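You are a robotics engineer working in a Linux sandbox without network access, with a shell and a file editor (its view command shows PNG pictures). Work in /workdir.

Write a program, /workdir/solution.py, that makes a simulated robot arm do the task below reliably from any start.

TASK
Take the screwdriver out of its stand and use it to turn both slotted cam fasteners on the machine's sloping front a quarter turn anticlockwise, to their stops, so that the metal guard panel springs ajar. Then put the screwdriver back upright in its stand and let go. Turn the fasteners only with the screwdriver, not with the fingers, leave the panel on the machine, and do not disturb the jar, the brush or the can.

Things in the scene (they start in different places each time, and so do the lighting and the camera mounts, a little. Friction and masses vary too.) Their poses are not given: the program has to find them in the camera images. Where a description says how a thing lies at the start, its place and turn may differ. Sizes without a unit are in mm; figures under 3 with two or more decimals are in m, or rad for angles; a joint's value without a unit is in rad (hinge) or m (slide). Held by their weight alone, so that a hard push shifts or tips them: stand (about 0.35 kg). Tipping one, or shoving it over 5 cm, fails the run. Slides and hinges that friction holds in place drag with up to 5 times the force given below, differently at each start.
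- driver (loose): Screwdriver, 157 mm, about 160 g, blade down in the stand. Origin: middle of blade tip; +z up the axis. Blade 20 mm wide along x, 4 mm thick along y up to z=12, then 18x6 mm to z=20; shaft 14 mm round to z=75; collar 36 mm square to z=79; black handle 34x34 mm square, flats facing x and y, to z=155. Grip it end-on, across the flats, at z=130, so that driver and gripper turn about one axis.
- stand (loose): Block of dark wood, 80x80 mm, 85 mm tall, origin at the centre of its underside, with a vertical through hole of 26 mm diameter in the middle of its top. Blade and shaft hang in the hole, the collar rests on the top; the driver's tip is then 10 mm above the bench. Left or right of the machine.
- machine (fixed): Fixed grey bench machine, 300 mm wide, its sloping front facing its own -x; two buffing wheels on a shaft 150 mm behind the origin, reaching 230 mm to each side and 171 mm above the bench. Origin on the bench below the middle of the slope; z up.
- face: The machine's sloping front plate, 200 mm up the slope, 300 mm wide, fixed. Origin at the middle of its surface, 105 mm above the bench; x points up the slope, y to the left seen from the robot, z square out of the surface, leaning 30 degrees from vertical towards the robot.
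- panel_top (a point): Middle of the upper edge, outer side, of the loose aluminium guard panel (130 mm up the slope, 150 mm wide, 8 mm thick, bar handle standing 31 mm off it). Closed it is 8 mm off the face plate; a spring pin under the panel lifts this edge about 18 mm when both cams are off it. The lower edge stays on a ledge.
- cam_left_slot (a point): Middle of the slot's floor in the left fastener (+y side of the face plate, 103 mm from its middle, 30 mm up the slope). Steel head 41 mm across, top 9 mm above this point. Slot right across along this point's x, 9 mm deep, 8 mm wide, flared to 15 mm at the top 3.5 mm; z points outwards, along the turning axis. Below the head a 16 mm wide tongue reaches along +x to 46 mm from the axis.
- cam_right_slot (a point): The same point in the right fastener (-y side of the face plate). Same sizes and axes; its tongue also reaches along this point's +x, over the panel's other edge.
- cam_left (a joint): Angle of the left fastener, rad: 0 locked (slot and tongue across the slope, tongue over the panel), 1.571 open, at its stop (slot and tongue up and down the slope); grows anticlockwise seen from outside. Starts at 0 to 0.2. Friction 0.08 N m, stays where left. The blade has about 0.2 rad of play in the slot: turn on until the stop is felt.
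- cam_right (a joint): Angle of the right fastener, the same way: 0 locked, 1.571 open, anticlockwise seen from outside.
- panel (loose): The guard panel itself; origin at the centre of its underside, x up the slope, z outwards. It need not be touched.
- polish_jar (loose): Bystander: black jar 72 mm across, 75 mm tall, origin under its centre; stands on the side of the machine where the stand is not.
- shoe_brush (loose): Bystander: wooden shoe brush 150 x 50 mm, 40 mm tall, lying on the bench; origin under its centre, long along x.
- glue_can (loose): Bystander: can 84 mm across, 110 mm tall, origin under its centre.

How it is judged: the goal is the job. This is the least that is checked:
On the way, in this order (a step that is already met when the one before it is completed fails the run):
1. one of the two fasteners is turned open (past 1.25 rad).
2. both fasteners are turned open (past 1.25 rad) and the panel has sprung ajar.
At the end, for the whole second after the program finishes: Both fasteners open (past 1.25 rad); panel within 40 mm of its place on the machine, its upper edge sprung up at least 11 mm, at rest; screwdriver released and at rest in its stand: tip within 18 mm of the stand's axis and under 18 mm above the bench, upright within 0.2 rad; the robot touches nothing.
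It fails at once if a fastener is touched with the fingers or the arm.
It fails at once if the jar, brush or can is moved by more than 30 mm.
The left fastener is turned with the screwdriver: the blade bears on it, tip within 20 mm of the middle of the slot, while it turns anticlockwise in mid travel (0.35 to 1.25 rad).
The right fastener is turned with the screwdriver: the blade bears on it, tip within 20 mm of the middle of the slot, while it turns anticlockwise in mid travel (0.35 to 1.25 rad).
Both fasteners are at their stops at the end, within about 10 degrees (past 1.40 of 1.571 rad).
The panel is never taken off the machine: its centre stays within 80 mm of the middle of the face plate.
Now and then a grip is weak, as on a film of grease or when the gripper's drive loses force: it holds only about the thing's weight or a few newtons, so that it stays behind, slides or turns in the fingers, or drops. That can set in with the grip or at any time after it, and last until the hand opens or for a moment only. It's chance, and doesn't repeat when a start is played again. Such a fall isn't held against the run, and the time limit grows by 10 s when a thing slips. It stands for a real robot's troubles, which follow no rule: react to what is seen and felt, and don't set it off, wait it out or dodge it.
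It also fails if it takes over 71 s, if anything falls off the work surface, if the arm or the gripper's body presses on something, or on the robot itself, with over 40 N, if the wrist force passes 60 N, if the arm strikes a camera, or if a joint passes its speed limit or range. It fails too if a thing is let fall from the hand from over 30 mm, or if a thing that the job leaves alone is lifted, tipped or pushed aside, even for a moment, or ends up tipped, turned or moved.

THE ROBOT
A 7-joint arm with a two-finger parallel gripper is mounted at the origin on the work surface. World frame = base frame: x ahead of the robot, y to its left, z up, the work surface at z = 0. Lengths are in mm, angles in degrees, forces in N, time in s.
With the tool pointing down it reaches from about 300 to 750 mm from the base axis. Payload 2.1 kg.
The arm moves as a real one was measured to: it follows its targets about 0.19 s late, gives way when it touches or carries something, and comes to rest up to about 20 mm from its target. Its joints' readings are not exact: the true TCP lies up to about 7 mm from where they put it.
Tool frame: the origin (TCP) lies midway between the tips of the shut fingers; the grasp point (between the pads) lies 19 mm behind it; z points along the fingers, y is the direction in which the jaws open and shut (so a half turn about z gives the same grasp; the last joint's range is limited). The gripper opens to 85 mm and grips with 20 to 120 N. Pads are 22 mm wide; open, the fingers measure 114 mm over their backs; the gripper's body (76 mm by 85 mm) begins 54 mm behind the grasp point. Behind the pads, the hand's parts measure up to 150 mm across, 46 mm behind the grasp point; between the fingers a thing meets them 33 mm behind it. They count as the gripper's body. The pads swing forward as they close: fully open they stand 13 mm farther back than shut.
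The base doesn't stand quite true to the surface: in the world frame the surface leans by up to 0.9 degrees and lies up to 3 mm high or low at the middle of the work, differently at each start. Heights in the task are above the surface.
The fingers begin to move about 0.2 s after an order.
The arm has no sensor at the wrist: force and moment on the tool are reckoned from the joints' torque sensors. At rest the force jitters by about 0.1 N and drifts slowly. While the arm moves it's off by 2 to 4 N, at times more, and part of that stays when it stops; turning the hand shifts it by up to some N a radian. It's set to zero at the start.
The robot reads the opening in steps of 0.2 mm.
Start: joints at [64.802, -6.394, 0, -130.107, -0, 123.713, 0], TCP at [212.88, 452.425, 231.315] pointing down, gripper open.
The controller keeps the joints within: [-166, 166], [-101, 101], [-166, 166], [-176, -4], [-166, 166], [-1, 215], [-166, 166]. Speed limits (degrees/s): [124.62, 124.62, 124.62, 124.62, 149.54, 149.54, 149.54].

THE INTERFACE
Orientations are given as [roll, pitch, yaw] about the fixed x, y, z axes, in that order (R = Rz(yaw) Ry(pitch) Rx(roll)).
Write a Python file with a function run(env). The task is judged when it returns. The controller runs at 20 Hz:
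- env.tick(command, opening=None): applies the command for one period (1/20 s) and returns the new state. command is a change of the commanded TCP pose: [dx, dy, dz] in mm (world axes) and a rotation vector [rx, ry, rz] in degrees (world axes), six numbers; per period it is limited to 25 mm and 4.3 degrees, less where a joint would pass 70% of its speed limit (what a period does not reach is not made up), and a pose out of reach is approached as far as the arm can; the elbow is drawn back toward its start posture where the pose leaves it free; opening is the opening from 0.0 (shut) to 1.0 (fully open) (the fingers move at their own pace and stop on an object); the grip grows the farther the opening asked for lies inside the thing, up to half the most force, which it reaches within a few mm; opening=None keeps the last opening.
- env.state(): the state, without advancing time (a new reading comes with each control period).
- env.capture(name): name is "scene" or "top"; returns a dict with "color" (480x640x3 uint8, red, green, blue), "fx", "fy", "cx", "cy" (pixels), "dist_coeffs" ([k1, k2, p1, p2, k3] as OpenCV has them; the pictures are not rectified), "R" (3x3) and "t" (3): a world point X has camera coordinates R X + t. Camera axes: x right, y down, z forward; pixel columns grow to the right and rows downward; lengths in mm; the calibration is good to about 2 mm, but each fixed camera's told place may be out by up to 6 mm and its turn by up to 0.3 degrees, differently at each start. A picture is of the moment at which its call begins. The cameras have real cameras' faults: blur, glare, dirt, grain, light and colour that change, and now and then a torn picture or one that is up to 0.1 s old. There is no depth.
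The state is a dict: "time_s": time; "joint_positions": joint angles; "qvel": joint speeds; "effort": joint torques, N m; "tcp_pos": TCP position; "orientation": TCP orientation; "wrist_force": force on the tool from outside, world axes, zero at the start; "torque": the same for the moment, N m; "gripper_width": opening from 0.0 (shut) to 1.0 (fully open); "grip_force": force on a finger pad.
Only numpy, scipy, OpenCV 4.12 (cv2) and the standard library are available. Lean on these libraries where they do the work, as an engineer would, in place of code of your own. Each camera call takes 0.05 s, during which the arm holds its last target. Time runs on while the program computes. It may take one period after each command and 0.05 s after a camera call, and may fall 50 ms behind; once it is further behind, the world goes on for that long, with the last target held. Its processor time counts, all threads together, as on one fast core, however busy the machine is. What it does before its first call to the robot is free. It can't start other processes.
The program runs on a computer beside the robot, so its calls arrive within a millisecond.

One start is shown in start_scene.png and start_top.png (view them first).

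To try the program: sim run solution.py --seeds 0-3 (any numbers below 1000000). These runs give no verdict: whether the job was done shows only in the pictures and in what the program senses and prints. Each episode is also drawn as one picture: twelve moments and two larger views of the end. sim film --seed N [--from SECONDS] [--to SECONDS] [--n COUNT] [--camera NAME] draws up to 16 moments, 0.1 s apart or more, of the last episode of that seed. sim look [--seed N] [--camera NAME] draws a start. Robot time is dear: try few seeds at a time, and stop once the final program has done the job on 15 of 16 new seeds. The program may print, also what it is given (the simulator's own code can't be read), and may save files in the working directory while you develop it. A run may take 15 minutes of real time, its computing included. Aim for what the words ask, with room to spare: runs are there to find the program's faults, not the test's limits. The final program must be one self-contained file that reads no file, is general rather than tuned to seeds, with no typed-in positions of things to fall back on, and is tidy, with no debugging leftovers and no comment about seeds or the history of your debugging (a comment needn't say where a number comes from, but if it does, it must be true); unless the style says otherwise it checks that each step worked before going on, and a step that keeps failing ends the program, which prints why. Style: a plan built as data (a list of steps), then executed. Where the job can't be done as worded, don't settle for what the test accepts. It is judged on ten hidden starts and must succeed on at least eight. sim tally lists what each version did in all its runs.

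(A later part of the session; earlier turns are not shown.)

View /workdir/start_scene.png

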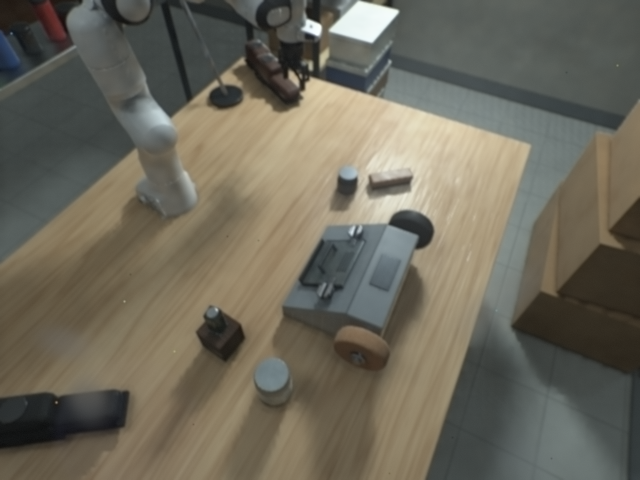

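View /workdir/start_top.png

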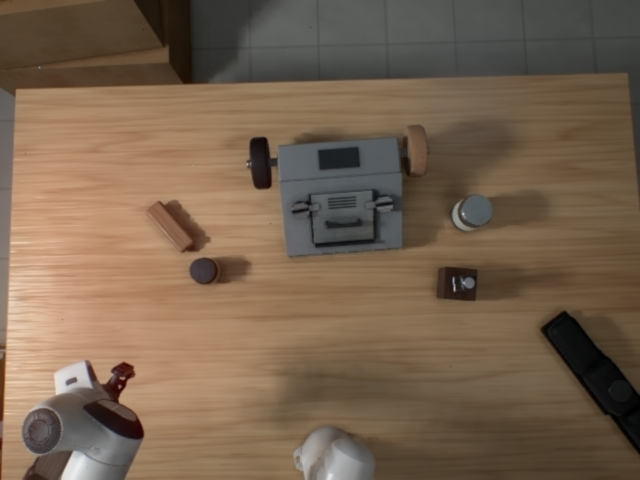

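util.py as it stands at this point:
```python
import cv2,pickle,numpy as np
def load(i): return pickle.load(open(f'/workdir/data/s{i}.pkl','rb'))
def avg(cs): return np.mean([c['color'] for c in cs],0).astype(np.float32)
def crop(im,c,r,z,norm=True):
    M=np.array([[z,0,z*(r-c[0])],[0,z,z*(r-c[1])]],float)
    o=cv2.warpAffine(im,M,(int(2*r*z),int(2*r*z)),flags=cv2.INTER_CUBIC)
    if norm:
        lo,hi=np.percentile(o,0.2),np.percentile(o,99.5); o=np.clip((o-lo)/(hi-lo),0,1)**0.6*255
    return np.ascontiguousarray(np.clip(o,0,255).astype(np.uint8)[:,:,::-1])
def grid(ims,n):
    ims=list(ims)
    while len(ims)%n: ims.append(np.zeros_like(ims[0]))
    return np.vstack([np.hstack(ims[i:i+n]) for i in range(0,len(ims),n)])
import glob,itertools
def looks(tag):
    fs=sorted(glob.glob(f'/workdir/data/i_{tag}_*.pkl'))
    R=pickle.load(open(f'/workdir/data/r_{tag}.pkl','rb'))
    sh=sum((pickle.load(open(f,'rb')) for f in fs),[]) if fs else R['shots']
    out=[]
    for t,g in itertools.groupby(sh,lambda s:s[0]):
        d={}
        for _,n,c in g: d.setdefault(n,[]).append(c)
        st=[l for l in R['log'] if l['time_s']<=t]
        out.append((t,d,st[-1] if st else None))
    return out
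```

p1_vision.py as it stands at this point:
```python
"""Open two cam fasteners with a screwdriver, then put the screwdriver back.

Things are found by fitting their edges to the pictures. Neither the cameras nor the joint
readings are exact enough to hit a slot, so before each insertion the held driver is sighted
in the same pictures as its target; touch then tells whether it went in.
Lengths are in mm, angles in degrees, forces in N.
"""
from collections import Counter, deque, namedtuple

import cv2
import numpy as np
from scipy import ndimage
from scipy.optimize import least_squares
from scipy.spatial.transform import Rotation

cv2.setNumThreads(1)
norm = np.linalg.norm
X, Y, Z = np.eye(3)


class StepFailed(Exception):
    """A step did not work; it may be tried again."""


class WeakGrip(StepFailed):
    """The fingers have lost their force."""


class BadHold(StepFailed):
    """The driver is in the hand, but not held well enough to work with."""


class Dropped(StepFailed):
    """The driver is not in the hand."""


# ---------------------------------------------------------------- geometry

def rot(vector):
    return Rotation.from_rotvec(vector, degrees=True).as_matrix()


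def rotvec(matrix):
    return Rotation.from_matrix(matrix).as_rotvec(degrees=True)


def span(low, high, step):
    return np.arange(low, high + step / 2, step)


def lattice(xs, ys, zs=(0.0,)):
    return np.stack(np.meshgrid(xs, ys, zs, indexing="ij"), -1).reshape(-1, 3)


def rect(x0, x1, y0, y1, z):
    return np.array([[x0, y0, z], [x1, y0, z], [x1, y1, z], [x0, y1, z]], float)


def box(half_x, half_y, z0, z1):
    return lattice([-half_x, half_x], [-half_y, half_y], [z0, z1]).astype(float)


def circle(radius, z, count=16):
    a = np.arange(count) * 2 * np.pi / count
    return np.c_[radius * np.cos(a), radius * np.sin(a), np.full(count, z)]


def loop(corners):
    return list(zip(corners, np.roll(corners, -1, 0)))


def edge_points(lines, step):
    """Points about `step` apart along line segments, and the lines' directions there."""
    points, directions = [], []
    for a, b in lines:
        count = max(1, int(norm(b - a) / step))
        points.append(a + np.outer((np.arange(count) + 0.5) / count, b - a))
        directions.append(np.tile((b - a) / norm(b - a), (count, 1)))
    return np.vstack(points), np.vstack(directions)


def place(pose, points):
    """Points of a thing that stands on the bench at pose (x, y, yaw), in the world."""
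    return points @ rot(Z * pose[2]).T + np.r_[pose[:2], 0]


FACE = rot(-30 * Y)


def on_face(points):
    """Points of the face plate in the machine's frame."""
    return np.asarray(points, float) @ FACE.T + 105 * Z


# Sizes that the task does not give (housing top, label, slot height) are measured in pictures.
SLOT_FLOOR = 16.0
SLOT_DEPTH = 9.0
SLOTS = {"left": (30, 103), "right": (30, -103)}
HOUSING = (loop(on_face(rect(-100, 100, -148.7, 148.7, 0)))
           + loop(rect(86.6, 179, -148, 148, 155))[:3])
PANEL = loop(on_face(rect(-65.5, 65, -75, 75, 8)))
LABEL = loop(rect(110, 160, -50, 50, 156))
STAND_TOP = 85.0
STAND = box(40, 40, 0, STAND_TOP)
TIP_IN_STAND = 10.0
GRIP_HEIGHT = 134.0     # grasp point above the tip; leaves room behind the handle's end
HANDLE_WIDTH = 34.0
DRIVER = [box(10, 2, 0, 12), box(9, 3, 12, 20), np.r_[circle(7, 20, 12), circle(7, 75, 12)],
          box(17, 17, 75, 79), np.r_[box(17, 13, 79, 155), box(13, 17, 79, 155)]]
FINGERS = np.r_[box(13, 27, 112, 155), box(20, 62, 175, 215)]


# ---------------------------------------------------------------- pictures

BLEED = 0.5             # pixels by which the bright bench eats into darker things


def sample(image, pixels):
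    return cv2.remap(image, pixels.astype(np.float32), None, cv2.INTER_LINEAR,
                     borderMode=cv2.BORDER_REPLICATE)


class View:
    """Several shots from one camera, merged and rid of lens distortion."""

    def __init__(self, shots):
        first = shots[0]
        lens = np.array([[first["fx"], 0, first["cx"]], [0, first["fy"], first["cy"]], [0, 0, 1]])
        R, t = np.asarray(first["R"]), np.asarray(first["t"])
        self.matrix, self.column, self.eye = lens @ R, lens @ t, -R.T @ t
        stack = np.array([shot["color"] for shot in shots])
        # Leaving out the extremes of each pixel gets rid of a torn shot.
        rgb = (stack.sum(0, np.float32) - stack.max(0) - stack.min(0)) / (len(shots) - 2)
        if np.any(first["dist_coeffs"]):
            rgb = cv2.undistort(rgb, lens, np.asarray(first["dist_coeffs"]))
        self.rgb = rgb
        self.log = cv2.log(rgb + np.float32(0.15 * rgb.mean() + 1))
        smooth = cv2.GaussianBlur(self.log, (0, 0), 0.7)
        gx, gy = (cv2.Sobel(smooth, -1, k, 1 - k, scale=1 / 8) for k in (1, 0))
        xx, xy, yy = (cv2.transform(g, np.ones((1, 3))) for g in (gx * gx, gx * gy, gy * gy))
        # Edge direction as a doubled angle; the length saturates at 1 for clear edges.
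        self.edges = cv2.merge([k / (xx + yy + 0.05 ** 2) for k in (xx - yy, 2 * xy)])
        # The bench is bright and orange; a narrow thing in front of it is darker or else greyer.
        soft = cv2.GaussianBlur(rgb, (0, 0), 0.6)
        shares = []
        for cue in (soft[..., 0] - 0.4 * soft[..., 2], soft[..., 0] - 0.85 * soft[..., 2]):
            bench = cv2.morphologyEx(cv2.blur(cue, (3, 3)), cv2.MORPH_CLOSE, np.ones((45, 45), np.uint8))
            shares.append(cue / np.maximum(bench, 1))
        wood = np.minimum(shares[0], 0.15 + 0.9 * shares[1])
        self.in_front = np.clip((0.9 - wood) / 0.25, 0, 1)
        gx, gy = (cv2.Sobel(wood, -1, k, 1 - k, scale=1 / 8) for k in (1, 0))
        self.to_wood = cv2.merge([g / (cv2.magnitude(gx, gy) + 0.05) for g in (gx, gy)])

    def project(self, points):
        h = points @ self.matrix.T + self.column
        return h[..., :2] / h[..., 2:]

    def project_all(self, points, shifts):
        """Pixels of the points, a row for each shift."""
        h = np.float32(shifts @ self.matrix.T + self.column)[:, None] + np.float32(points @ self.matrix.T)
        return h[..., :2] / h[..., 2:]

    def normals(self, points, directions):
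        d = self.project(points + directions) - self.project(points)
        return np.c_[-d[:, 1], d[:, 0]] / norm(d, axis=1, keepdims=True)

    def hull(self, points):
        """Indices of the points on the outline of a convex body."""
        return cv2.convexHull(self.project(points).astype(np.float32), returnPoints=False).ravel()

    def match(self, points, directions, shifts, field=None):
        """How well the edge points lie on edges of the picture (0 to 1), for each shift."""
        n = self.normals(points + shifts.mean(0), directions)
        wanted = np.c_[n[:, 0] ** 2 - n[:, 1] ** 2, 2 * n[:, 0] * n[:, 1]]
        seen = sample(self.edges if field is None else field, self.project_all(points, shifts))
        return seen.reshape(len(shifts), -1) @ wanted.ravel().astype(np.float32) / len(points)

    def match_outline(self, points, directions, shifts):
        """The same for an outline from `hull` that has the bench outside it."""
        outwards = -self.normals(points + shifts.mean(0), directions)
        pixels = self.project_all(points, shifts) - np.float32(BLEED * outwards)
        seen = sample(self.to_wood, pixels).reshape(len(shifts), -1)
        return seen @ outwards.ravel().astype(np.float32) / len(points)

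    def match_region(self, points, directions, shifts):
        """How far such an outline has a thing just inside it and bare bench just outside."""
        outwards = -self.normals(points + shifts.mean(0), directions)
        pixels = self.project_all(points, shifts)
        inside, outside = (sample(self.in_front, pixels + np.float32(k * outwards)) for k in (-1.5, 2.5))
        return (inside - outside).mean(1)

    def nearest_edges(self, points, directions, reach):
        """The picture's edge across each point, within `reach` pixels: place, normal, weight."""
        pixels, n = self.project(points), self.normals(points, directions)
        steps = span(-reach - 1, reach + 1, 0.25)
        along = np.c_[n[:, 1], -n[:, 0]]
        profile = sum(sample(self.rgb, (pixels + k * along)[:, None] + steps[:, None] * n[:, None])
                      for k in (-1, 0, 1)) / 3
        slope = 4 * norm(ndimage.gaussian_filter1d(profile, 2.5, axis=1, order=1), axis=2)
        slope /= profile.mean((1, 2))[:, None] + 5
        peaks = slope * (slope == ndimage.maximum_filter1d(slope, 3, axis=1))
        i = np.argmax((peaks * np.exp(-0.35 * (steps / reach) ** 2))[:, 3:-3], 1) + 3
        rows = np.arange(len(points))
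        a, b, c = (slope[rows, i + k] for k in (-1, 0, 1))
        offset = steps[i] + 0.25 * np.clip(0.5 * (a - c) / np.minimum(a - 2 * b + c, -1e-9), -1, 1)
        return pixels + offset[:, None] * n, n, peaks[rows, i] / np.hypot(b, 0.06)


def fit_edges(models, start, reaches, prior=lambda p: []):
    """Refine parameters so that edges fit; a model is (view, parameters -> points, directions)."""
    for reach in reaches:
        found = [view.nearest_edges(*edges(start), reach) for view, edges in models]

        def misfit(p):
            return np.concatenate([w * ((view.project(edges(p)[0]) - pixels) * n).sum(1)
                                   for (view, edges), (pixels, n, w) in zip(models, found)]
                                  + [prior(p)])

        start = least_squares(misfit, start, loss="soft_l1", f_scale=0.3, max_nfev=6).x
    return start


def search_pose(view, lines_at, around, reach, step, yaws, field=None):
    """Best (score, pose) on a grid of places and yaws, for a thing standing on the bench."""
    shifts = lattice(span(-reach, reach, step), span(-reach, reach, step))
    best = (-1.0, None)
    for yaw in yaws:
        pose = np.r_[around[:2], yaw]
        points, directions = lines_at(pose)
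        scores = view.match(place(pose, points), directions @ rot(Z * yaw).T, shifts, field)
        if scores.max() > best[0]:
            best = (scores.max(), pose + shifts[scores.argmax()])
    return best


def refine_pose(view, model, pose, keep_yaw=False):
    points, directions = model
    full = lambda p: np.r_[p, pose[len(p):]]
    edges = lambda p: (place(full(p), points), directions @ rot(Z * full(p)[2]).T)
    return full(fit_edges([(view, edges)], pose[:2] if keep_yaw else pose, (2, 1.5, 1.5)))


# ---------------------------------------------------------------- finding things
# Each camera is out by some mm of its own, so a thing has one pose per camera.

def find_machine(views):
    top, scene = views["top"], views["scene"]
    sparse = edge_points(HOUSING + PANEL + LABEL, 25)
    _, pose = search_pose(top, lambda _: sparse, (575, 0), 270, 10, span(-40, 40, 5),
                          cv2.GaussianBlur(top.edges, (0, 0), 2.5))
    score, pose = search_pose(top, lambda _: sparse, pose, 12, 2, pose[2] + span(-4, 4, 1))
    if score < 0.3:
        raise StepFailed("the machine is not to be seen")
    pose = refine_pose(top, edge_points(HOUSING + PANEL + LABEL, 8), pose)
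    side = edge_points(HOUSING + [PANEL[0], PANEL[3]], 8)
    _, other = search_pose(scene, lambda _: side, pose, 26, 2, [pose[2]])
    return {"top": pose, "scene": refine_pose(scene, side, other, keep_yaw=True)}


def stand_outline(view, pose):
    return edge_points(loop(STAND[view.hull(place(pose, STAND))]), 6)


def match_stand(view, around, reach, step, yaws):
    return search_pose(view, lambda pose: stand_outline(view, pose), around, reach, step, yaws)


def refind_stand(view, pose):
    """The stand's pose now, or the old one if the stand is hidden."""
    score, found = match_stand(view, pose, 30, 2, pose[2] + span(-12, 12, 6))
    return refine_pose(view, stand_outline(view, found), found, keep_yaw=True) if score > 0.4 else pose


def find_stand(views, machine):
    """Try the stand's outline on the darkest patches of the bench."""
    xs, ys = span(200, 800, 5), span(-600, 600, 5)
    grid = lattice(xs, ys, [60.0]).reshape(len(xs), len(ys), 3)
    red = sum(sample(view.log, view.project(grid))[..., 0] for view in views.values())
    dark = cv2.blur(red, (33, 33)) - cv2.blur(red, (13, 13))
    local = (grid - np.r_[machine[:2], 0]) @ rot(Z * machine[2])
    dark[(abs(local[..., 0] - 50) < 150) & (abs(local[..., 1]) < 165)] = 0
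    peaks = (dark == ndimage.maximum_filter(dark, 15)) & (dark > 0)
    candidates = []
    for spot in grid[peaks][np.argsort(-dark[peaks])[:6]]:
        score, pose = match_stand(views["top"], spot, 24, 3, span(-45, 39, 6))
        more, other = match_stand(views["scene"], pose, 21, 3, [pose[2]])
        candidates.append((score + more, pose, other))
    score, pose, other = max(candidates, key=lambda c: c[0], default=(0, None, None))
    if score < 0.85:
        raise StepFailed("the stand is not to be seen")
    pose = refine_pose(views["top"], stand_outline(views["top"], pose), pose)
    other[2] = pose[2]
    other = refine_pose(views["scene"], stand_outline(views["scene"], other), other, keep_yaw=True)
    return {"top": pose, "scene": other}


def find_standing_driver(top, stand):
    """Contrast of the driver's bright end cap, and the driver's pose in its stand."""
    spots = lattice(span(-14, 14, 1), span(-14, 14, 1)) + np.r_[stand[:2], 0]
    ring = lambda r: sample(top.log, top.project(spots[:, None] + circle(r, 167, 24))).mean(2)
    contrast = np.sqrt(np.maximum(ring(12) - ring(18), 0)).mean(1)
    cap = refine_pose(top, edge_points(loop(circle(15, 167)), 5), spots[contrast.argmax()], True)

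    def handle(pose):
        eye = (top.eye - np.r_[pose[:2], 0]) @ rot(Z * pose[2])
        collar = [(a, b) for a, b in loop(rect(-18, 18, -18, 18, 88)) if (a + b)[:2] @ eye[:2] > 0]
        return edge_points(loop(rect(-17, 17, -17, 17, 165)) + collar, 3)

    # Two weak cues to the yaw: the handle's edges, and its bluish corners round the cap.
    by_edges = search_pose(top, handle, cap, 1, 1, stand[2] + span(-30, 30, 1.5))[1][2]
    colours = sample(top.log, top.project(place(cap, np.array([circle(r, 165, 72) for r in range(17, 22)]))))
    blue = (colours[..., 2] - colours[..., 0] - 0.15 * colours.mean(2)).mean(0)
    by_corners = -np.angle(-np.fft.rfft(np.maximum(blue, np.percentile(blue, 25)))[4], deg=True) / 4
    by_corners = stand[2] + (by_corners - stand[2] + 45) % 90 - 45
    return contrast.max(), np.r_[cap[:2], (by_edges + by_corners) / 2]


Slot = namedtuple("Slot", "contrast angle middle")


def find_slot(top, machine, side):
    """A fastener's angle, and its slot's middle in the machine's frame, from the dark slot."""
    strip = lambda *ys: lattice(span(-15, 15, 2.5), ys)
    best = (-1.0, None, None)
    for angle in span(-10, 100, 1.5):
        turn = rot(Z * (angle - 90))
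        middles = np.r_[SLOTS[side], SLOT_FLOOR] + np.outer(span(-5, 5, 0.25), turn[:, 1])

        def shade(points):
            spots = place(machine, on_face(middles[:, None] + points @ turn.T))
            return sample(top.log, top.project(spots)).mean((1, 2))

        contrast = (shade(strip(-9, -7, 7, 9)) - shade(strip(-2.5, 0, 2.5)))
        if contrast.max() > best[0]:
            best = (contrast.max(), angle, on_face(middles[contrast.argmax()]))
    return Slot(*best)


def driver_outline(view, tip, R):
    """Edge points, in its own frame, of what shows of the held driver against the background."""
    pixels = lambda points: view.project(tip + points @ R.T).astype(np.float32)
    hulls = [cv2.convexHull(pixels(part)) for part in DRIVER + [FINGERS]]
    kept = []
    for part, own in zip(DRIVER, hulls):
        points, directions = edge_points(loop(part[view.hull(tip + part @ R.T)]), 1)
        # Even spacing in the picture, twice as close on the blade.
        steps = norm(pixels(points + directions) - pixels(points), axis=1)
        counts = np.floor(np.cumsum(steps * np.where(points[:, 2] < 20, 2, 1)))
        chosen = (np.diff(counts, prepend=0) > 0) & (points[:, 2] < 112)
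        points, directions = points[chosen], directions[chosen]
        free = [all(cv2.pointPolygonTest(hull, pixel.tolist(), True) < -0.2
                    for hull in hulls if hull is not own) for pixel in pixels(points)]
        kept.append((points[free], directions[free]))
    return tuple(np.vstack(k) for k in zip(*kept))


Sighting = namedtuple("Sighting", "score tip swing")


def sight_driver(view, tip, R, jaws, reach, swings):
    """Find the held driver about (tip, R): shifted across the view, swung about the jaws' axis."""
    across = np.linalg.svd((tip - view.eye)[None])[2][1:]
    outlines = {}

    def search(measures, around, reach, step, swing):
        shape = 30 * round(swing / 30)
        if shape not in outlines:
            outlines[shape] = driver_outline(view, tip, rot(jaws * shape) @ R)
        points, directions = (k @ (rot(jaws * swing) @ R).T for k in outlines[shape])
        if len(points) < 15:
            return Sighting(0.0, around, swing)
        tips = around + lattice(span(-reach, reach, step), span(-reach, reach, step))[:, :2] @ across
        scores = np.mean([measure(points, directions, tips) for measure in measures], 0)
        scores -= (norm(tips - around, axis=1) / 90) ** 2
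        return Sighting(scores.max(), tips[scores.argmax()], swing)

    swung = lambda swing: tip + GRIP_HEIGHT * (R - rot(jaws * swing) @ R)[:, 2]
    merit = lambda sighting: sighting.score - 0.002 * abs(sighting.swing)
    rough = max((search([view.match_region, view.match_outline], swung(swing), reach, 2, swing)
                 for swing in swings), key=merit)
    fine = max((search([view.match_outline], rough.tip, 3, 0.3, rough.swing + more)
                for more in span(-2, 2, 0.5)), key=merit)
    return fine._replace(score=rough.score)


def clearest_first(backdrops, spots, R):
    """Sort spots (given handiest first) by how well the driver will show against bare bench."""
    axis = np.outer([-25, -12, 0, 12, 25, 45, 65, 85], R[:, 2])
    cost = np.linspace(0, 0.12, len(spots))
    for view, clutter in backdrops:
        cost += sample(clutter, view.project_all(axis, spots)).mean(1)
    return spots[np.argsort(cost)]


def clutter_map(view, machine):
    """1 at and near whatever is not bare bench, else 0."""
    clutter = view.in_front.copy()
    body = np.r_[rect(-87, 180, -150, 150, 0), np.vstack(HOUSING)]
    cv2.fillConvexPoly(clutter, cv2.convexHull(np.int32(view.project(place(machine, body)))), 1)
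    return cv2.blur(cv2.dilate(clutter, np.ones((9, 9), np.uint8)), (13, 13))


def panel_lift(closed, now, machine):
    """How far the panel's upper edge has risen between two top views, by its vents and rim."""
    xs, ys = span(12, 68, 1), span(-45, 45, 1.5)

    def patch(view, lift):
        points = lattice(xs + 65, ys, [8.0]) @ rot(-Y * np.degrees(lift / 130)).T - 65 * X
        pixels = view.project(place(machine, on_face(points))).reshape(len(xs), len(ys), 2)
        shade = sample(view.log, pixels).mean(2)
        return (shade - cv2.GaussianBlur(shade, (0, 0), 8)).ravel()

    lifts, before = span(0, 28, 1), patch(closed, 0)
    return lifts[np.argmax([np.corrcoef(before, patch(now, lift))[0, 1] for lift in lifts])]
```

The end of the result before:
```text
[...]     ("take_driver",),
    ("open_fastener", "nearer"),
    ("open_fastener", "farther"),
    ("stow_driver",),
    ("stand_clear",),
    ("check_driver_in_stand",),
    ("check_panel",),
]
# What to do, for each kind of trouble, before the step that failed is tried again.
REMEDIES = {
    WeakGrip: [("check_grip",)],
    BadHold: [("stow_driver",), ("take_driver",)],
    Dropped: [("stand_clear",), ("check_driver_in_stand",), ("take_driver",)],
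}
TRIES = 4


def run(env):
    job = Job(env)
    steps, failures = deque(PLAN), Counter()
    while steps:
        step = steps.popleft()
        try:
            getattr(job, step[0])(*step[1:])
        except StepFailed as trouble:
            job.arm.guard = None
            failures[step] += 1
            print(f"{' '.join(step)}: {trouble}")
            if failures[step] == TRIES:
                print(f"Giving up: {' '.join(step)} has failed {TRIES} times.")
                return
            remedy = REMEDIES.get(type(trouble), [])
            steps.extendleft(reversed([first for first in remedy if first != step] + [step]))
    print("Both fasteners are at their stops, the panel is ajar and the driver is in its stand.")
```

```bash
cd /workdir; cat > t23.py <<'E'
from util import *; from p1_vision import *
np.set_printoptions(precision=1,suppress=True)
L=looks('00628527'); d=L[0][1]
views={k:View(v) for k,v in d.items()}
m=find_machine(views); print(m)
s=find_stand(views,m['top']); print(s)
print(find_standing_driver(views['top'],s['top']))
ims=[]
for k in ('top','scene'):
    im=cv2.resize(np.clip(views[k].rgb,0,255).astype(np.uint8)[:,:,::-1],None,fx=1.5,fy=1.5)
    for p in views[k].project(place(s[k],STAND)): cv2.circle(im,tuple(np.int32(p*1.5)),2,(0,255,0),-1)
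    ims.append(im)
cv2.imwrite('z.png',np.hstack(ims))
E
python3 t23.py
```

View /workdir/z.png

```text
{'top': array([590. , -18.9,  -9. ]), 'scene': array([589.8, -13.9,  -9. ])}
{'top': array([405.8, 286.1,   7.8]), 'scene': array([413.9, 318.3,   7.8])}
(np.float32(0.23018742), array([423.6, 284.8,  -5.7]))
```

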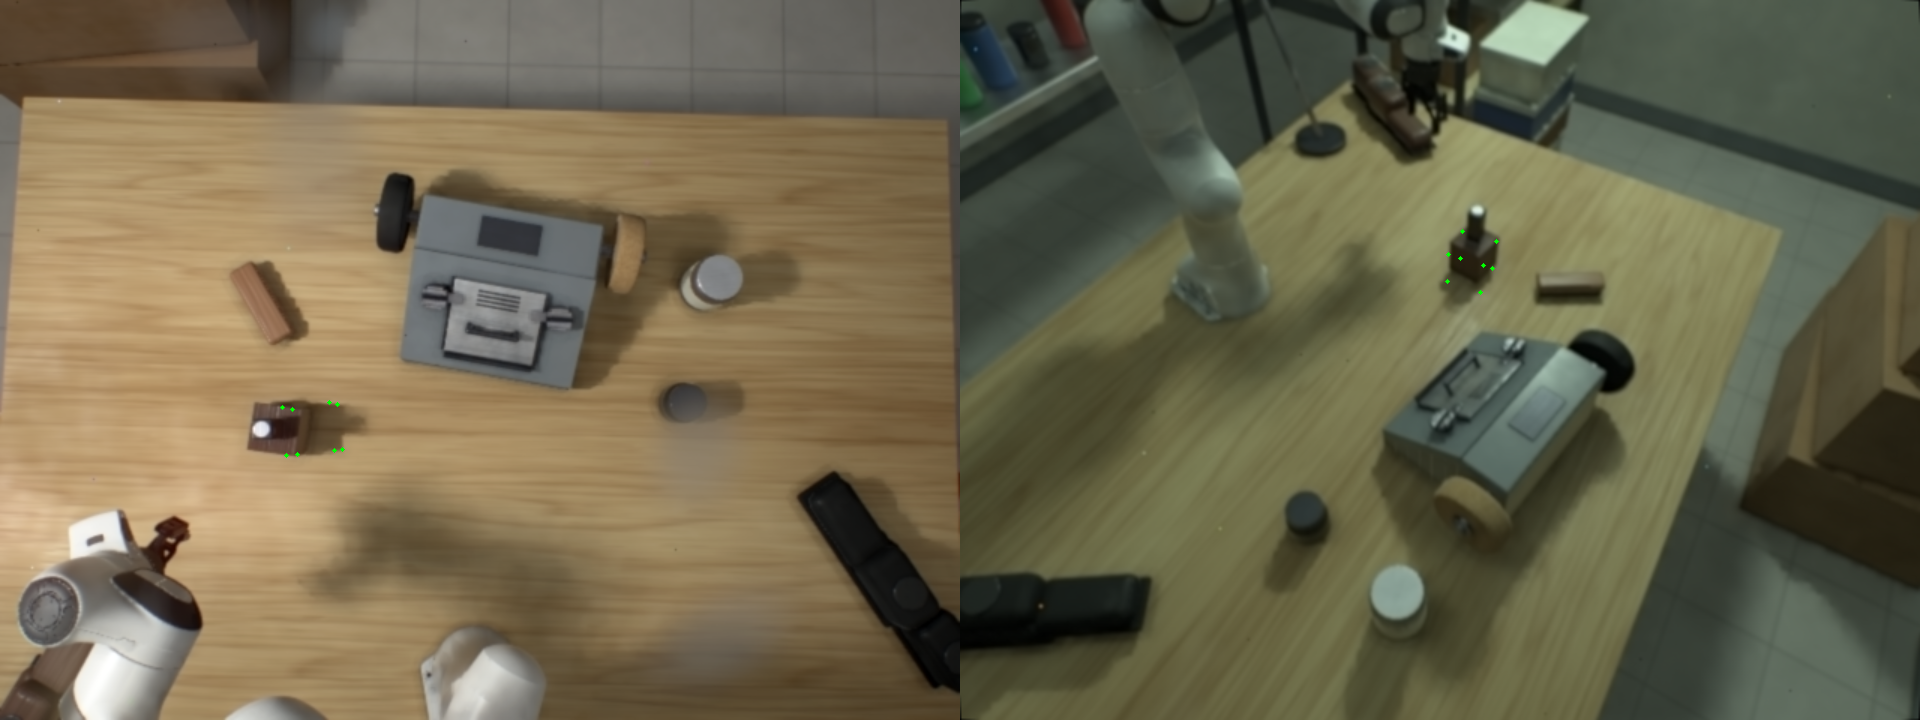

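```bash
cd /workdir; cat > t23.py <<'E'
from util import *; from p1_vision import *
import time,glob,os
np.set_printoptions(precision=1,suppress=True,linewidth=200)
def starts():
    seen=set()
    for i in range(12):
        try: yield f's{i}',load(i)
        except Exception as e: pass
    for f in sorted(glob.glob('data/r_*.pkl')):
        tag=f[7:-4]
        try: d=looks(tag)[0][1]
        except Exception as e: continue
        if 'top' in d and 'scene' in d: yield tag,d
S=list(starts()); print(len(S),[s[0] for s in S]); print(type(S[0][1]), S[0][1].keys() if hasattr(S[0][1],'keys') else '')
pickle.dump([(n,{k:d[k][:5] for k in ('top','scene')}) for n,d in S],open('/tmp/starts.pkl','wb'))
d=dict(S)['00628527']
views={k:View(v) for k,v in d.items()}
machine=find_machine(views)['top']
xs, ys = span(200, 800, 5), span(-600, 600, 5)
grid = lattice(xs, ys, [60.0]).reshape(len(xs), len(ys), 3)
red = sum(sample(view.log, view.project(grid))[..., 0] for view in views.values())
dark = cv2.blur(red, (33, 33)) - cv2.blur(red, (13, 13))
local = (grid - np.r_[machine[:2], 0]) @ rot(Z * machine[2])
dark[(abs(local[..., 0] - 50) < 150) & (abs(local[..., 1]) < 165)] = 0
peaks = (dark == ndimage.maximum_filter(dark, 15)) & (dark > 0)
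for spot in grid[peaks][np.argsort(-dark[peaks])[:8]]:
    score, pose = match_stand(views["top"], spot, 24, 3, span(-45, 39, 6))
    more, other = match_stand(views["scene"], pose, 21, 3, [pose[2]])
    print(spot,round(score,2),round(more,2),pose,other)
print(match_stand(views['top'],(410,340),30,3,span(-45,39,6)))
E
python3 t23.py
```

```text
31 ['s0', 's1', 's2', 's3', 's4', 's5', 's6', 's7', 's8', 's9', 's10', 's11', '00038152', '00213272', '00269026', '00600986', '00628527', '00913293', '01257073', '01272902', '01288443', '01344875', '01702538', '01703444', '01738540', '01765308', '01883921', '02139452', '02250433', '02557831', '02873736']
<class 'dict'> dict_keys(['state', 'top', 'scene'])
[ 305. -600.   60.] 0.42 0.43 [ 281. -603.   33.] [ 287. -621.   33.]
[415. 295.  60.] 0.54 0.32 [406. 289.   9.] [418. 310.   9.]
[ 470. -350.   60.] 0.28 0.29 [ 449. -362.  -15.] [ 452. -359.  -15.]
[795. 160.  60.] 0.32 0.18 [798. 154.   9.] [789. 172.   9.]
[740. 220.  60.] 0.2 0.13 [764. 232.  -3.] [785. 211.  -3.]
[660. 350.  60.] 0.27 0.09 [663. 335.  27.] [666. 344.  27.]
[205. 520.  60.] 0.35 0.09 [202. 502. -15.] [202. 511. -15.]
[ 530. -180.   60.] 0.34 0.13 [ 530. -156.   -3.] [ 542. -135.   -3.]
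(np.float32(0.7246679), array([407., 346.,  -9.]))
```

```bash
cd /workdir; python3 - <<'E'
s=open('p1_vision.py').read()
a=s.index('def find_stand(views'); b=s.index('def find_standing_driver')
new='''def find_cap(top, stand):
    """Contrast and place of the driver's bright end cap, above a stand at this pose."""
    spots = lattice(span(-14, 14, 1), span(-14, 14, 1)) + np.r_[stand[:2], 0]
    ring = lambda r: sample(top.log, top.project_all(circle(r, 167, 24), spots)).mean(2)
    contrast = np.sqrt(np.maximum(ring(12) - ring(18), 0)).mean(1)
    return contrast.max(), spots[contrast.argmax()]


def find_stand(views, machine):
    """Try the stand's outline, and the driver's cap above it, round the darkest patches of the bench."""
    top, scene = views["top"], views["scene"]
    xs, ys = span(200, 800, 5), span(-600, 600, 5)
    grid = lattice(xs, ys, [60.0]).reshape(len(xs), len(ys), 3)
    reds = [sample(view.log, view.project(grid))[..., 0] for view in (top, scene)]
    # A shadow lies lower than the stand, so the two cameras disagree about its place.
    dark = np.min([cv2.blur(red, (33, 33)) - cv2.blur(red, (13, 13)) for red in reds], 0)
    local = (grid - np.r_[machine[:2], 0]) @ rot(Z * machine[2])
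    dark[(abs(local[..., 0] - 50) < 150) & (abs(local[..., 1]) < 165)] = 0
    peaks = (dark == ndimage.maximum_filter(dark, 15)) & (dark > 0)
    candidates = []
    for spot in grid[peaks][np.argsort(-dark[peaks])[:5]]:
        for reach in (21, 60):
            score, pose = match_stand(top, spot, reach, 3, span(-45, 39, 6))
            more, other = match_stand(scene, pose, 21, 3, [pose[2]])
            candidates.append((score + more + find_cap(top, pose)[0], pose, other))
    score, pose, other = max(candidates, key=lambda c: c[0], default=(0, None, None))
    find_stand.c=candidates; find_stand.p=grid[peaks][np.argsort(-dark[peaks])[:5]]
    if score < 1.1:
        raise StepFailed("the stand is not to be seen")
    pose = refine_pose(top, stand_outline(top, pose), pose)
    other[2] = pose[2]
    return {"top": pose, "scene": refine_pose(scene, stand_outline(scene, other), other, keep_yaw=True)}


'''
s=s[:a]+new+s[b:]
old=s[s.index('    spots = lattice(span(-14, 14, 1), span(-14, 14, 1)) + np.r_[stand[:2], 0]', s.index('def find_standing_driver')):s.index('    def handle(pose)')]
s=s[:s.index('def find_standing_driver')]+s[s.index('def find_standing_driver'):].replace(old,'''    contrast, cap = find_cap(top, stand)
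    cap = refine_pose(top, edge_points(loop(circle(15, 167)), 5), cap, keep_yaw=True)

''').replace('return contrast.max(), np.r_[cap','return contrast, np.r_[cap')
open('p1_vision.py','w').write(s)
E
cat > tsv.py <<'E'
from util import *; from p1_vision import *
import time,sys
np.set_printoptions(precision=1,suppress=True,linewidth=200)
S=pickle.load(open('/tmp/starts.pkl','rb'))
if len(sys.argv)>1: S=[(f,pickle.load(open(f,'rb'))) for f in sys.argv[1:]]
for n,d in S:
    views={k:View(d[k]) for k in ('top','scene')}
    m=find_machine(views); t=time.process_time()
    s=find_stand(views,m['top']); dt=time.process_time()-t
    c,dr=find_standing_driver(views['top'],s['top'])
    cs=sorted(find_stand.c,key=lambda c:-c[0]); oth=[k[0] for k in cs if norm(k[1][:2]-s['top'][:2])>15]
    dist=norm(find_stand.p[:,:2]-s['top'][:2],axis=1)
    sl=[find_slot(views['top'],m['top'],k) for k in SLOTS]
    print(n[-9:],'m',m['top'],(m['scene']-m['top'])[:2],'s',s['top'],(s['scene']-s['top'])[:2],'sc %.2f/%.2f'%(cs[0][0],max(oth)),'rank',dist.argmin(),round(dist.min()),'cap %.2f'%c,dr-s['top'],'sl',np.array([(10*k.contrast,k.angle) for k in sl]).ravel(),'%.2fs'%dt)
E
python3 tsv.py; ls; cat cap*.py 2>/dev/null | head -20
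```

```text
s0 m [595.6 -45.  -11.4] [-9.   0.7] s [513.2 347.  -28.6] [-13.4   9.7] sc 2.25/1.05 rank 1 18 cap 0.70 [1.  1.1 0.1] sl [ 2.  11.   7.4 11. ] 0.72s
s1 m [586.5 102.5  10.1] [ 10.  -14.7] s [420.1 335.9  -3.9] [  8.  -10.7] sc 2.22/1.11 rank 1 20 cap 0.72 [ 2.7 -0.1 -8.5] sl [9.6 2.  9.6 0.5] 0.71s
s2 m [587.6 -32.7  -9.7] [-6.9  2.6] s [ 435.2 -265.7  -15.6] [-5.8  1.8] sc 2.32/1.13 rank 3 11 cap 0.86 [ -1.2  -1.1 -11.7] sl [10.4  8.  11.1  2. ] 0.68s
s3 m [518.4 -15.    1.9] [4.4 0.5] s [458.8 343.4  -2.5] [ 0.4 -0.2] sc 2.24/1.36 rank 3 44 cap 0.69 [-1.1  1.4 -6.7] sl [7.2 8.  9.  0.5] 0.64s
s4 m [576.5  56.5  -9.7] [-4.6 -2.2] s [ 479.3 -313.3   -2.9] [-7.2 -4. ] sc 2.40/1.03 rank 3 13 cap 0.76 [ 1.4  1.  11.2] sl [7.5 9.5 8.6 3.5] 0.62s
s5 m [560.2   8.6  -5.4] [-2.7 -7. ] s [ 379.1 -329.6  -17.4] [ 2.9 -9.3] sc 2.37/1.04 rank 3 6 cap 0.69 [  0.8  -0.7 -15.8] sl [8.5 9.5 8.5 9.5] 0.64s
s6 m [586.2  40.4  -2.9] [2.9 2.3] s [450.1 323.4  14.3] [-3.4 11.3] sc 2.12/1.18 rank 3 27 cap 0.78 [-2.5  3.6 -3.4] sl [10.4 11.  10.8  3.5] 0.59s
s7 m [610.    2.1  -6.5] [-3.8  3.6] s [ 399.  -280.3  -15.9] [-6.4  2.9] sc 2.45/1.08 rank 2 5 cap 0.78 [-1.8 -0.5 18.7] sl [ 8.  11.   8.2  8. ] 0.63s
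s8 m [563.6  70.3   6.6] [10.4 -2.9] s [359.2 350.5  -2.3] [ 8.1 -3.2] sc 2.80/1.27 rank 4 31 cap 1.15 [ 0.2  2.  13.6] sl [15.6  3.5 14.4  6.5] 0.63s
s9 m [573.1 -70.7   6.5] [-8.9  1. ] s [464.6 293.8 -34.4] [-13.3   4.8] sc 2.36/0.97 rank 2 24 cap 0.76 [ 1.4  1.8 17. ] sl [ 7.5  6.5  7.8 11. ] 0.59s
s10 m [578.7 -68.6  -8.3] [6.2 3.4] s [412.1 318.7  -5.8] [ 2.2 11.9] sc 2.32/1.11 rank 3 30 cap 0.74 [ 0.9  1.9 10.7] sl [7.6 9.5 7.9 5. ] 0.77s
s11 m [540.6 -42.  -10.5] [ 5.6 -5.9] s [401.2 349.4   2.5] [ 5.8 -6.8] sc 1.76/0.95 rank 3 18 cap 0.50 [ 1.7  3.1 -1.1] sl [4.4 8.  3.8 9.5] 0.65s
00038152 m [595.6 -45.  -11.4] [-9.   0.7] s [513.2 347.  -28.6] [-13.4   9.7] sc 2.25/1.05 rank 1 18 cap 0.70 [1.  1.1 0.1] sl [ 2.  11.   7.4 11. ] 0.62s
00213272 m [610.3   4.   -9.4] [-5.8 -3.3] s [ 433.2 -285.3    6.6] [-8.8 -2.2] sc 2.38/1.15 rank 1 17 cap 0.77 [ 1.3  0.9 -6.4] sl [8.  6.5 8.8 6.5] 0.63s
00269026 m [518.6  81.9  -7.5] [ 1.7 -9.6] s [440.5 358.3   4.9] [  8.4 -13.1] sc 2.01/1.07 rank 2 9 cap 0.77 [ -0.2   0.2 -20.6] sl [9.6 9.5 8.6 2. ] 0.63s
00600986 m [560.2   8.6  -5.4] [-2.7 -7. ] s [ 379.1 -329.6  -17.4] [ 2.9 -9.3] sc 2.37/1.04 rank 3 6 cap 0.69 [  0.8  -0.7 -15.8] sl [8.5 9.5 8.5 9.5] 0.62s
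00628527 m [590.  -18.9  -9. ] [-0.2  5. ] s [406.1 344.   -6.6] [-2.7  2.5] sc 2.29/1.16 rank 1 40 cap 0.88 [-0.9  0.7  3. ] sl [7.9 3.5 7.1 6.5] 0.64s
00913293 m [518.4 -15.    1.9] [4.4 0.5] s [458.8 343.4  -2.5] [ 0.4 -0.2] sc 2.24/1.36 rank 3 44 cap 0.69 [-1.1  1.4 -6.7] sl [7.2 8.  9.  0.5] 0.61s
01257073 m [576.5  56.5  -9.7] [-4.6 -2.2] s [ 479.3 -313.3   -2.9] [-7.2 -4. ] sc 2.40/1.03 rank 3 13 cap 0.76 [ 1.4  1.  11.2] sl [7.5 9.5 8.6 3.5] 0.64s
01272902 m [587.6 -32.7  -9.7] [-6.9  2.6] s [ 435.2 -265.7  -15.6] [-5.8  1.8] sc 2.32/1.13 rank 3 11 cap 0.86 [ -1.2  -1.1 -11.7] sl [10.4  8.  11.1  2. ] 0.64s
01288443 m [647.6 -26.6   8.5] [1.5 1.2] s [398.3 369.4 -18.2] [2.7 5.5] sc 2.13/1.05 rank 2 17 cap 0.75 [ 2.6  4.8 -3.1] sl [9.4 9.5 8.1 3.5] 0.65s
01344875 m [572.9  -5.1 -10.8] [ 5.1 -7. ] s [ 394.9 -341.9   10. ] [ 5.1 -6.7] sc 2.43/1.05 rank 3 8 cap 0.83 [ 0.9 -1.  20.2] sl [9.1 9.5 8.5 3.5] 0.66s
01702538 m [611.8  -9.1  -3.2] [ 9.2 -7.9] s [372.9 365.6   9.3] [ 7.1 -3.4] sc 2.13/1.21 rank 3 21 cap 0.76 [-0.9  0.5 -6.8] sl [7.4 2.  8.1 5. ] 0.67s
01703444 m [588.2  16.1   1.2] [6.1 1. ] s [ 408.8 -297.3  -15.3] [2.4 2.9] sc 2.51/1.18 rank 3 13 cap 0.87 [ -1.2   1.8 -20.9] sl [ 8.1  3.5  7.7 11. ] 0.65s
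01738540 m [618.3 -13.   -5.7] [-7.5 -7.2] s [ 451.  -336.5   16.9] [-8.  -5.8] sc 2.32/0.99 rank 2 7 cap 0.80 [ 1.5 -0.5 -0.1] sl [ 6.8  8.   7.4 11. ] 0.70s
01765308 m [573.1 -70.7   6.5] [-8.9  1. ] s [464.6 293.8 -34.4] [-13.3   4.8] sc 2.36/0.97 rank 2 24 cap 0.76 [ 1.4  1.8 17. ] sl [ 7.5  6.5  7.8 11. ] 0.77s
01883921 m [578.7 -68.6  -8.3] [6.2 3.4] s [412.1 318.7  -5.8] [ 2.2 11.9] sc 2.32/1.11 rank 3 30 cap 0.74 [ 0.9  1.9 10.7] sl [7.6 9.5 7.9 5. ] 0.75s
02139452 m [540.6 -42.  -10.5] [ 5.6 -5.9] s [401.2 349.4   2.5] [ 5.8 -6.8] sc 1.76/0.95 rank 3 18 cap 0.50 [ 1.7  3.1 -1.1] sl [4.4 8.  3.8 9.5] 0.80s
02250433 m [612.8  -4.3   3.3] [-1.3  1.1] s [383.9 269.3 -23.1] [-3.8  0.8] sc 2.22/1.13 rank 4 40 cap 0.77 [ 0.1  0.2 14.4] sl [6.6 8.  8.6 9.5] 0.71s
02557831 m [536.5  46.2  -3.5] [9.8 7. ] s [ 445.3 -250.6   21.3] [10.1  8.8] sc 2.09/1.07 rank 2 9 cap 0.80 [  1.4   1.5 -12.6] sl [9.7 3.5 8.8 6.5] 0.58s
02873736 m [563.6  70.3   6.6] [10.4 -2.9] s [359.2 350.5  -2.3] [ 8.1 -3.2] sc 2.80/1.27 rank 4 31 cap 1.15 [ 0.2  2.  13.6] sl [15.6  3.5 14.4  6.5] 0.61s
arm0.py
cap.py
data
dev.py
e1.py
e1_body.py
e2.py
e2_body.py
e3.py
e3_body.py
harness.py
id1.py
id2.py
kin.py
marks.py
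mk.sh
p1_vision.py
p2_arm.py
p3_job.py
pics
show.py
solution.py
start_scene.png
start_top.png
t1.py
t10.py
t11.py
t12.py
t13.py
t14.py
t2.py
t23.py
t3.py
t4.py
t5.py
t6.py
t7.py
t8.py
t9.py
tsv.py
tune.py
util.py
vis.py
z.png
z2.png
z_scene.png
z_top.png
import numpy as np, pickle, time, os
def run(env):
    d={'state':env.state()}
    for n in ('top','scene'):
        d[n]=[env.capture(n) for _ in range(5)]
    k=len(os.listdir('/workdir/data'))
    tag='%08d'%(abs(d['top'][0]['t'][0])*1e5)
    pickle.dump(d,open(f'/workdir/data/cap_{tag}.pkl','wb'))
    print(tag,d['state'])
    for n in ('top','scene'):
        c=d[n][0]; print(n,{k:v for k,v in c.items() if k!='color'}, -np.array(c['R']).T@np.array(c['t']))
```

```bash
cd /workdir; python3 - <<'E'
s=open('p1_vision.py').read()
a=s.index('def find_cap('); b=s.index('Slot = namedtuple')
new='''def cap_contrast(top, spots):
    """How much a bright disc, like the standing driver's end cap, shows above each spot."""
    grey = cv2.transform(top.log, np.full((1, 3), 1 / 3))
    inner, outer = (sample(grey, top.project_all(circle(r, 167, 24), spots)) for r in (12, 18))
    return np.sqrt(np.maximum(inner - outer, 0)).mean(1)


def find_stand(views):
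    """Try the stand's outline below whatever looks most like the driver's end cap."""
    top, scene = views["top"], views["scene"]
    grid = lattice(span(220, 760, 3), span(-560, 560, 3)).reshape(181, -1, 3)
    caps = np.array([cap_contrast(top, row) for row in grid])
    peaks = caps == ndimage.maximum_filter(caps, 15)
    candidates = []
    for i in np.argsort(-caps[peaks])[:10]:
        score, pose = match_stand(top, grid[peaks][i], 9, 3, span(-45, 39, 6))
        more, other = match_stand(scene, pose, 21, 3, [pose[2]])
        candidates.append((caps[peaks][i] + score + more, pose, other))
    score, pose, other = max(candidates, key=lambda c: c[0])
    find_stand.c=candidates; find_stand.p=grid[peaks][np.argsort(-caps[peaks])[:10]]; find_stand.caps=np.sort(caps[peaks])[::-1][:4]
    if score < 1.2:
        raise StepFailed("the stand with the driver in it is not to be seen")
    pose = refine_pose(top, stand_outline(top, pose), pose)
    other[2] = pose[2]
    return {"top": pose, "scene": refine_pose(scene, stand_outline(scene, other), other, keep_yaw=True)}


'''
rest=s[s.index('def find_standing_driver'):b]
rest=rest.replace('''    contrast, cap = find_cap(top, stand)
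    cap = refine_pose(top, edge_points(loop(circle(15, 167)), 5), cap, keep_yaw=True)
''','''    spots = lattice(span(-14, 14, 1), span(-14, 14, 1)) + np.r_[stand[:2], 0]
    contrast = cap_contrast(top, spots)
    cap = refine_pose(top, edge_points(loop(circle(15, 167)), 5), spots[contrast.argmax()], keep_yaw=True)
''').replace('return contrast, np.r_[cap','return contrast.max(), np.r_[cap')
s=s[:a]+new+rest+s[b:]
s=s.replace('''    grid = lattice(span(220, 760, 3), span(-560, 560, 3)).reshape(181, -1, 3)
    caps = np.array([cap_contrast(top, row) for row in grid])
''','''    xs, ys = span(220, 760, 3), span(-560, 560, 3)
    grid = lattice(xs, ys).reshape(len(xs), len(ys), 3)
    caps = np.vstack([cap_contrast(top, part.reshape(-1, 3)).reshape(-1, len(ys))
                      for part in np.array_split(grid, 4)])
''')
open('p1_vision.py','w').write(s)
E
sed -i "s/find_stand(views,m\['top'\])/find_stand(views)/; s/'cap %.2f'%c/'cap %.2f'%c,np.round(find_stand.caps*10,1)/" tsv.py; python3 tsv.py | cut -c1-10,55-
```

```text
s0 m [595.8.6] [-13.4   9.7] sc 2.23/1.03 rank 0 2 cap 0.70 [7.  4.7 4.4 4.4] [1.  1.1 0.1] sl [ 2.  11.   7.4 11. ] 0.41s
s1 m [586. -3.9] [  8.  -10.7] sc 2.20/1.01 rank 0 4 cap 0.72 [7.  4.8 4.7 4.7] [ 2.7 -0.1 -8.5] sl [9.6 2.  9.6 0.5] 0.41s
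s2 m [587. -15.6] [-5.8  1.8] sc 2.27/0.89 rank 0 2 cap 0.86 [8.1 6.4 5.4 5. ] [ -1.2  -1.1 -11.7] sl [10.4  8.  11.1  2. ] 0.41s
s3 m [518.5] [ 0.4 -0.2] sc 2.24/0.88 rank 0 2 cap 0.69 [6.9 5.  4.7 4.5] [-1.1  1.4 -6.7] sl [7.2 8.  9.  0.5] 0.39s
s4 m [576.  -2.9] [-7.2 -4. ] sc 2.35/0.97 rank 0 3 cap 0.76 [7.2 4.7 4.6 4.4] [ 1.4  1.  11.2] sl [7.5 9.5 8.6 3.5] 0.34s
s5 m [560. -17.4] [ 2.9 -9.3] sc 2.36/0.92 rank 0 1 cap 0.69 [6.8 5.1 4.9 4.4] [  0.8  -0.7 -15.8] sl [8.5 9.5 8.5 9.5] 0.42s
s6 m [586.8] [-1.8  7.6] sc 2.10/1.06 rank 0 2 cap 0.78 [7.5 6.6 5.1 4.7] [-0.8 -0.1 -1.8] sl [10.4 11.  10.8  3.5] 0.43s
s7 m [610. -15.9] [-6.4  2.9] sc 2.45/0.83 rank 0 2 cap 0.78 [7.8 4.9 4.7 4.6] [-1.8 -0.5 18.7] sl [ 8.  11.   8.2  8. ] 0.38s
s8 m [563.2.3] [ 8.1 -3.2] sc 2.76/1.28 rank 0 2 cap 1.15 [11.   7.4  7.3  6.3] [ 0.2  2.  13.6] sl [15.6  3.5 14.4  6.5] 0.40s
s9 m [573.4.4] [-13.4   4.7] sc 2.36/1.03 rank 0 2 cap 0.76 [7.6 4.6 4.5 4.3] [ 1.3  1.7 17. ] sl [ 7.5  6.5  7.8 11. ] 0.42s
s10 m [578.8] [ 2.2 11.9] sc 2.29/0.90 rank 0 0 cap 0.74 [7.  4.8 4.5 4.3] [ 0.9  1.9 10. ] sl [7.6 9.5 7.9 5. ] 0.42s
s11 m [540 2.6] [ 5.8 -6.8] sc 1.76/0.79 rank 0 3 cap 0.50 [4.9 3.6 3.4 3.2] [ 1.7  3.1 -1.8] sl [4.4 8.  3.8 9.5] 0.41s
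00038152 m7.  -28.6] [-13.4   9.7] sc 2.23/1.03 rank 0 2 cap 0.70 [7.  4.7 4.4 4.4] [1.  1.1 0.1] sl [ 2.  11.   7.4 11. ] 0.41s
00213272 m285.3    6.6] [-8.8 -2.2] sc 2.35/0.92 rank 0 1 cap 0.77 [7.5 5.8 4.9 4.4] [ 1.4  0.9 -6.4] sl [8.  6.5 8.8 6.5] 0.44s
00269026 m8.5   5. ] [  8.4 -13.3] sc 1.98/1.02 rank 0 2 cap 0.77 [7.4 4.7 4.7 4.5] [ -0.3  -0.  -19.9] sl [9.6 9.5 8.6 2. ] 0.41s
00600986 m329.6  -17.4] [ 2.9 -9.3] sc 2.36/0.92 rank 0 1 cap 0.69 [6.8 5.1 4.9 4.4] [  0.8  -0.7 -15.8] sl [8.5 9.5 8.5 9.5] 0.40s
00628527 m4.   -6.6] [-2.7  2.5] sc 2.36/0.87 rank 0 1 cap 0.88 [8.5 5.4 4.7 4.6] [-0.8  0.7  3. ] sl [7.9 3.5 7.1 6.5] 0.42s
00913293 m4  -2.5] [ 0.4 -0.2] sc 2.24/0.88 rank 0 2 cap 0.69 [6.9 5.  4.7 4.5] [-1.1  1.4 -6.7] sl [7.2 8.  9.  0.5] 0.40s
01257073 m313.3   -2.9] [-7.2 -4. ] sc 2.35/0.97 rank 0 3 cap 0.76 [7.2 4.7 4.6 4.4] [ 1.4  1.  11.2] sl [7.5 9.5 8.6 3.5] 0.40s
01272902 m265.7  -15.6] [-5.8  1.8] sc 2.27/0.89 rank 0 2 cap 0.86 [8.1 6.4 5.4 5. ] [ -1.2  -1.1 -11.7] sl [10.4  8.  11.1  2. ] 0.39s
01288443 m4 -18.2] [2.7 5.5] sc 2.14/1.00 rank 0 4 cap 0.75 [7.5 4.9 4.5 4.3] [ 2.6  4.8 -3.1] sl [9.4 9.5 8.1 3.5] 0.41s
01344875 m341.9   10. ] [ 5.1 -6.7] sc 2.38/0.97 rank 0 2 cap 0.83 [7.9 4.8 4.6 4.5] [ 0.9 -1.  20.2] sl [9.1 9.5 8.5 3.5] 0.40s
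01702538 m5.6   9.3] [ 7.1 -3.3] sc 2.11/0.88 rank 0 2 cap 0.76 [7.5 5.9 4.7 4.4] [-0.9  0.6 -6.8] sl [7.4 2.  8.1 5. ] 0.40s
01703444 m7.3  -15.3] [2.4 2.9] sc 2.47/0.94 rank 0 1 cap 0.87 [8.4 5.  4.9 4.8] [ -1.2   1.8 -20.9] sl [ 8.1  3.5  7.7 11. ] 0.39s
01738540 m336.5   16.9] [-8.  -5.8] sc 2.30/1.00 rank 0 1 cap 0.80 [7.8 4.7 4.5 4.3] [ 1.5 -0.5 -0.8] sl [ 6.8  8.   7.4 11. ] 0.38s
01765308 m3.9 -34.4] [-13.4   4.7] sc 2.36/1.03 rank 0 2 cap 0.76 [7.6 4.6 4.5 4.3] [ 1.3  1.7 17. ] sl [ 7.5  6.5  7.8 11. ] 0.40s
01883921 m7  -5.8] [ 2.2 11.9] sc 2.29/0.90 rank 0 0 cap 0.74 [7.  4.8 4.5 4.3] [ 0.9  1.9 10. ] sl [7.6 9.5 7.9 5. ] 0.41s
02139452 m9.4   2.6] [ 5.8 -6.8] sc 1.76/0.79 rank 0 3 cap 0.50 [4.9 3.6 3.4 3.2] [ 1.7  3.1 -1.8] sl [4.4 8.  3.8 9.5] 0.42s
02250433 m9.4 -23.3] [-3.6  0.7] sc 2.16/0.92 rank 0 2 cap 0.77 [7.1 6.2 5.2 4.3] [ 0.2  0.1 14.5] sl [6.6 8.  8.6 9.5] 0.42s
02557831 m0.6   21.3] [10.1  8.8] sc 2.04/0.84 rank 0 1 cap 0.80 [7.5 4.6 4.4 4.3] [  1.4   1.5 -12.6] sl [9.7 3.5 8.8 6.5] 0.43s
02873736 m0.5  -2.3] [ 8.1 -3.2] sc 2.76/1.28 rank 0 2 cap 1.15 [11.   7.4  7.3  6.3] [ 0.2  2.  13.6] sl [15.6  3.5 14.4  6.5] 0.42s
```

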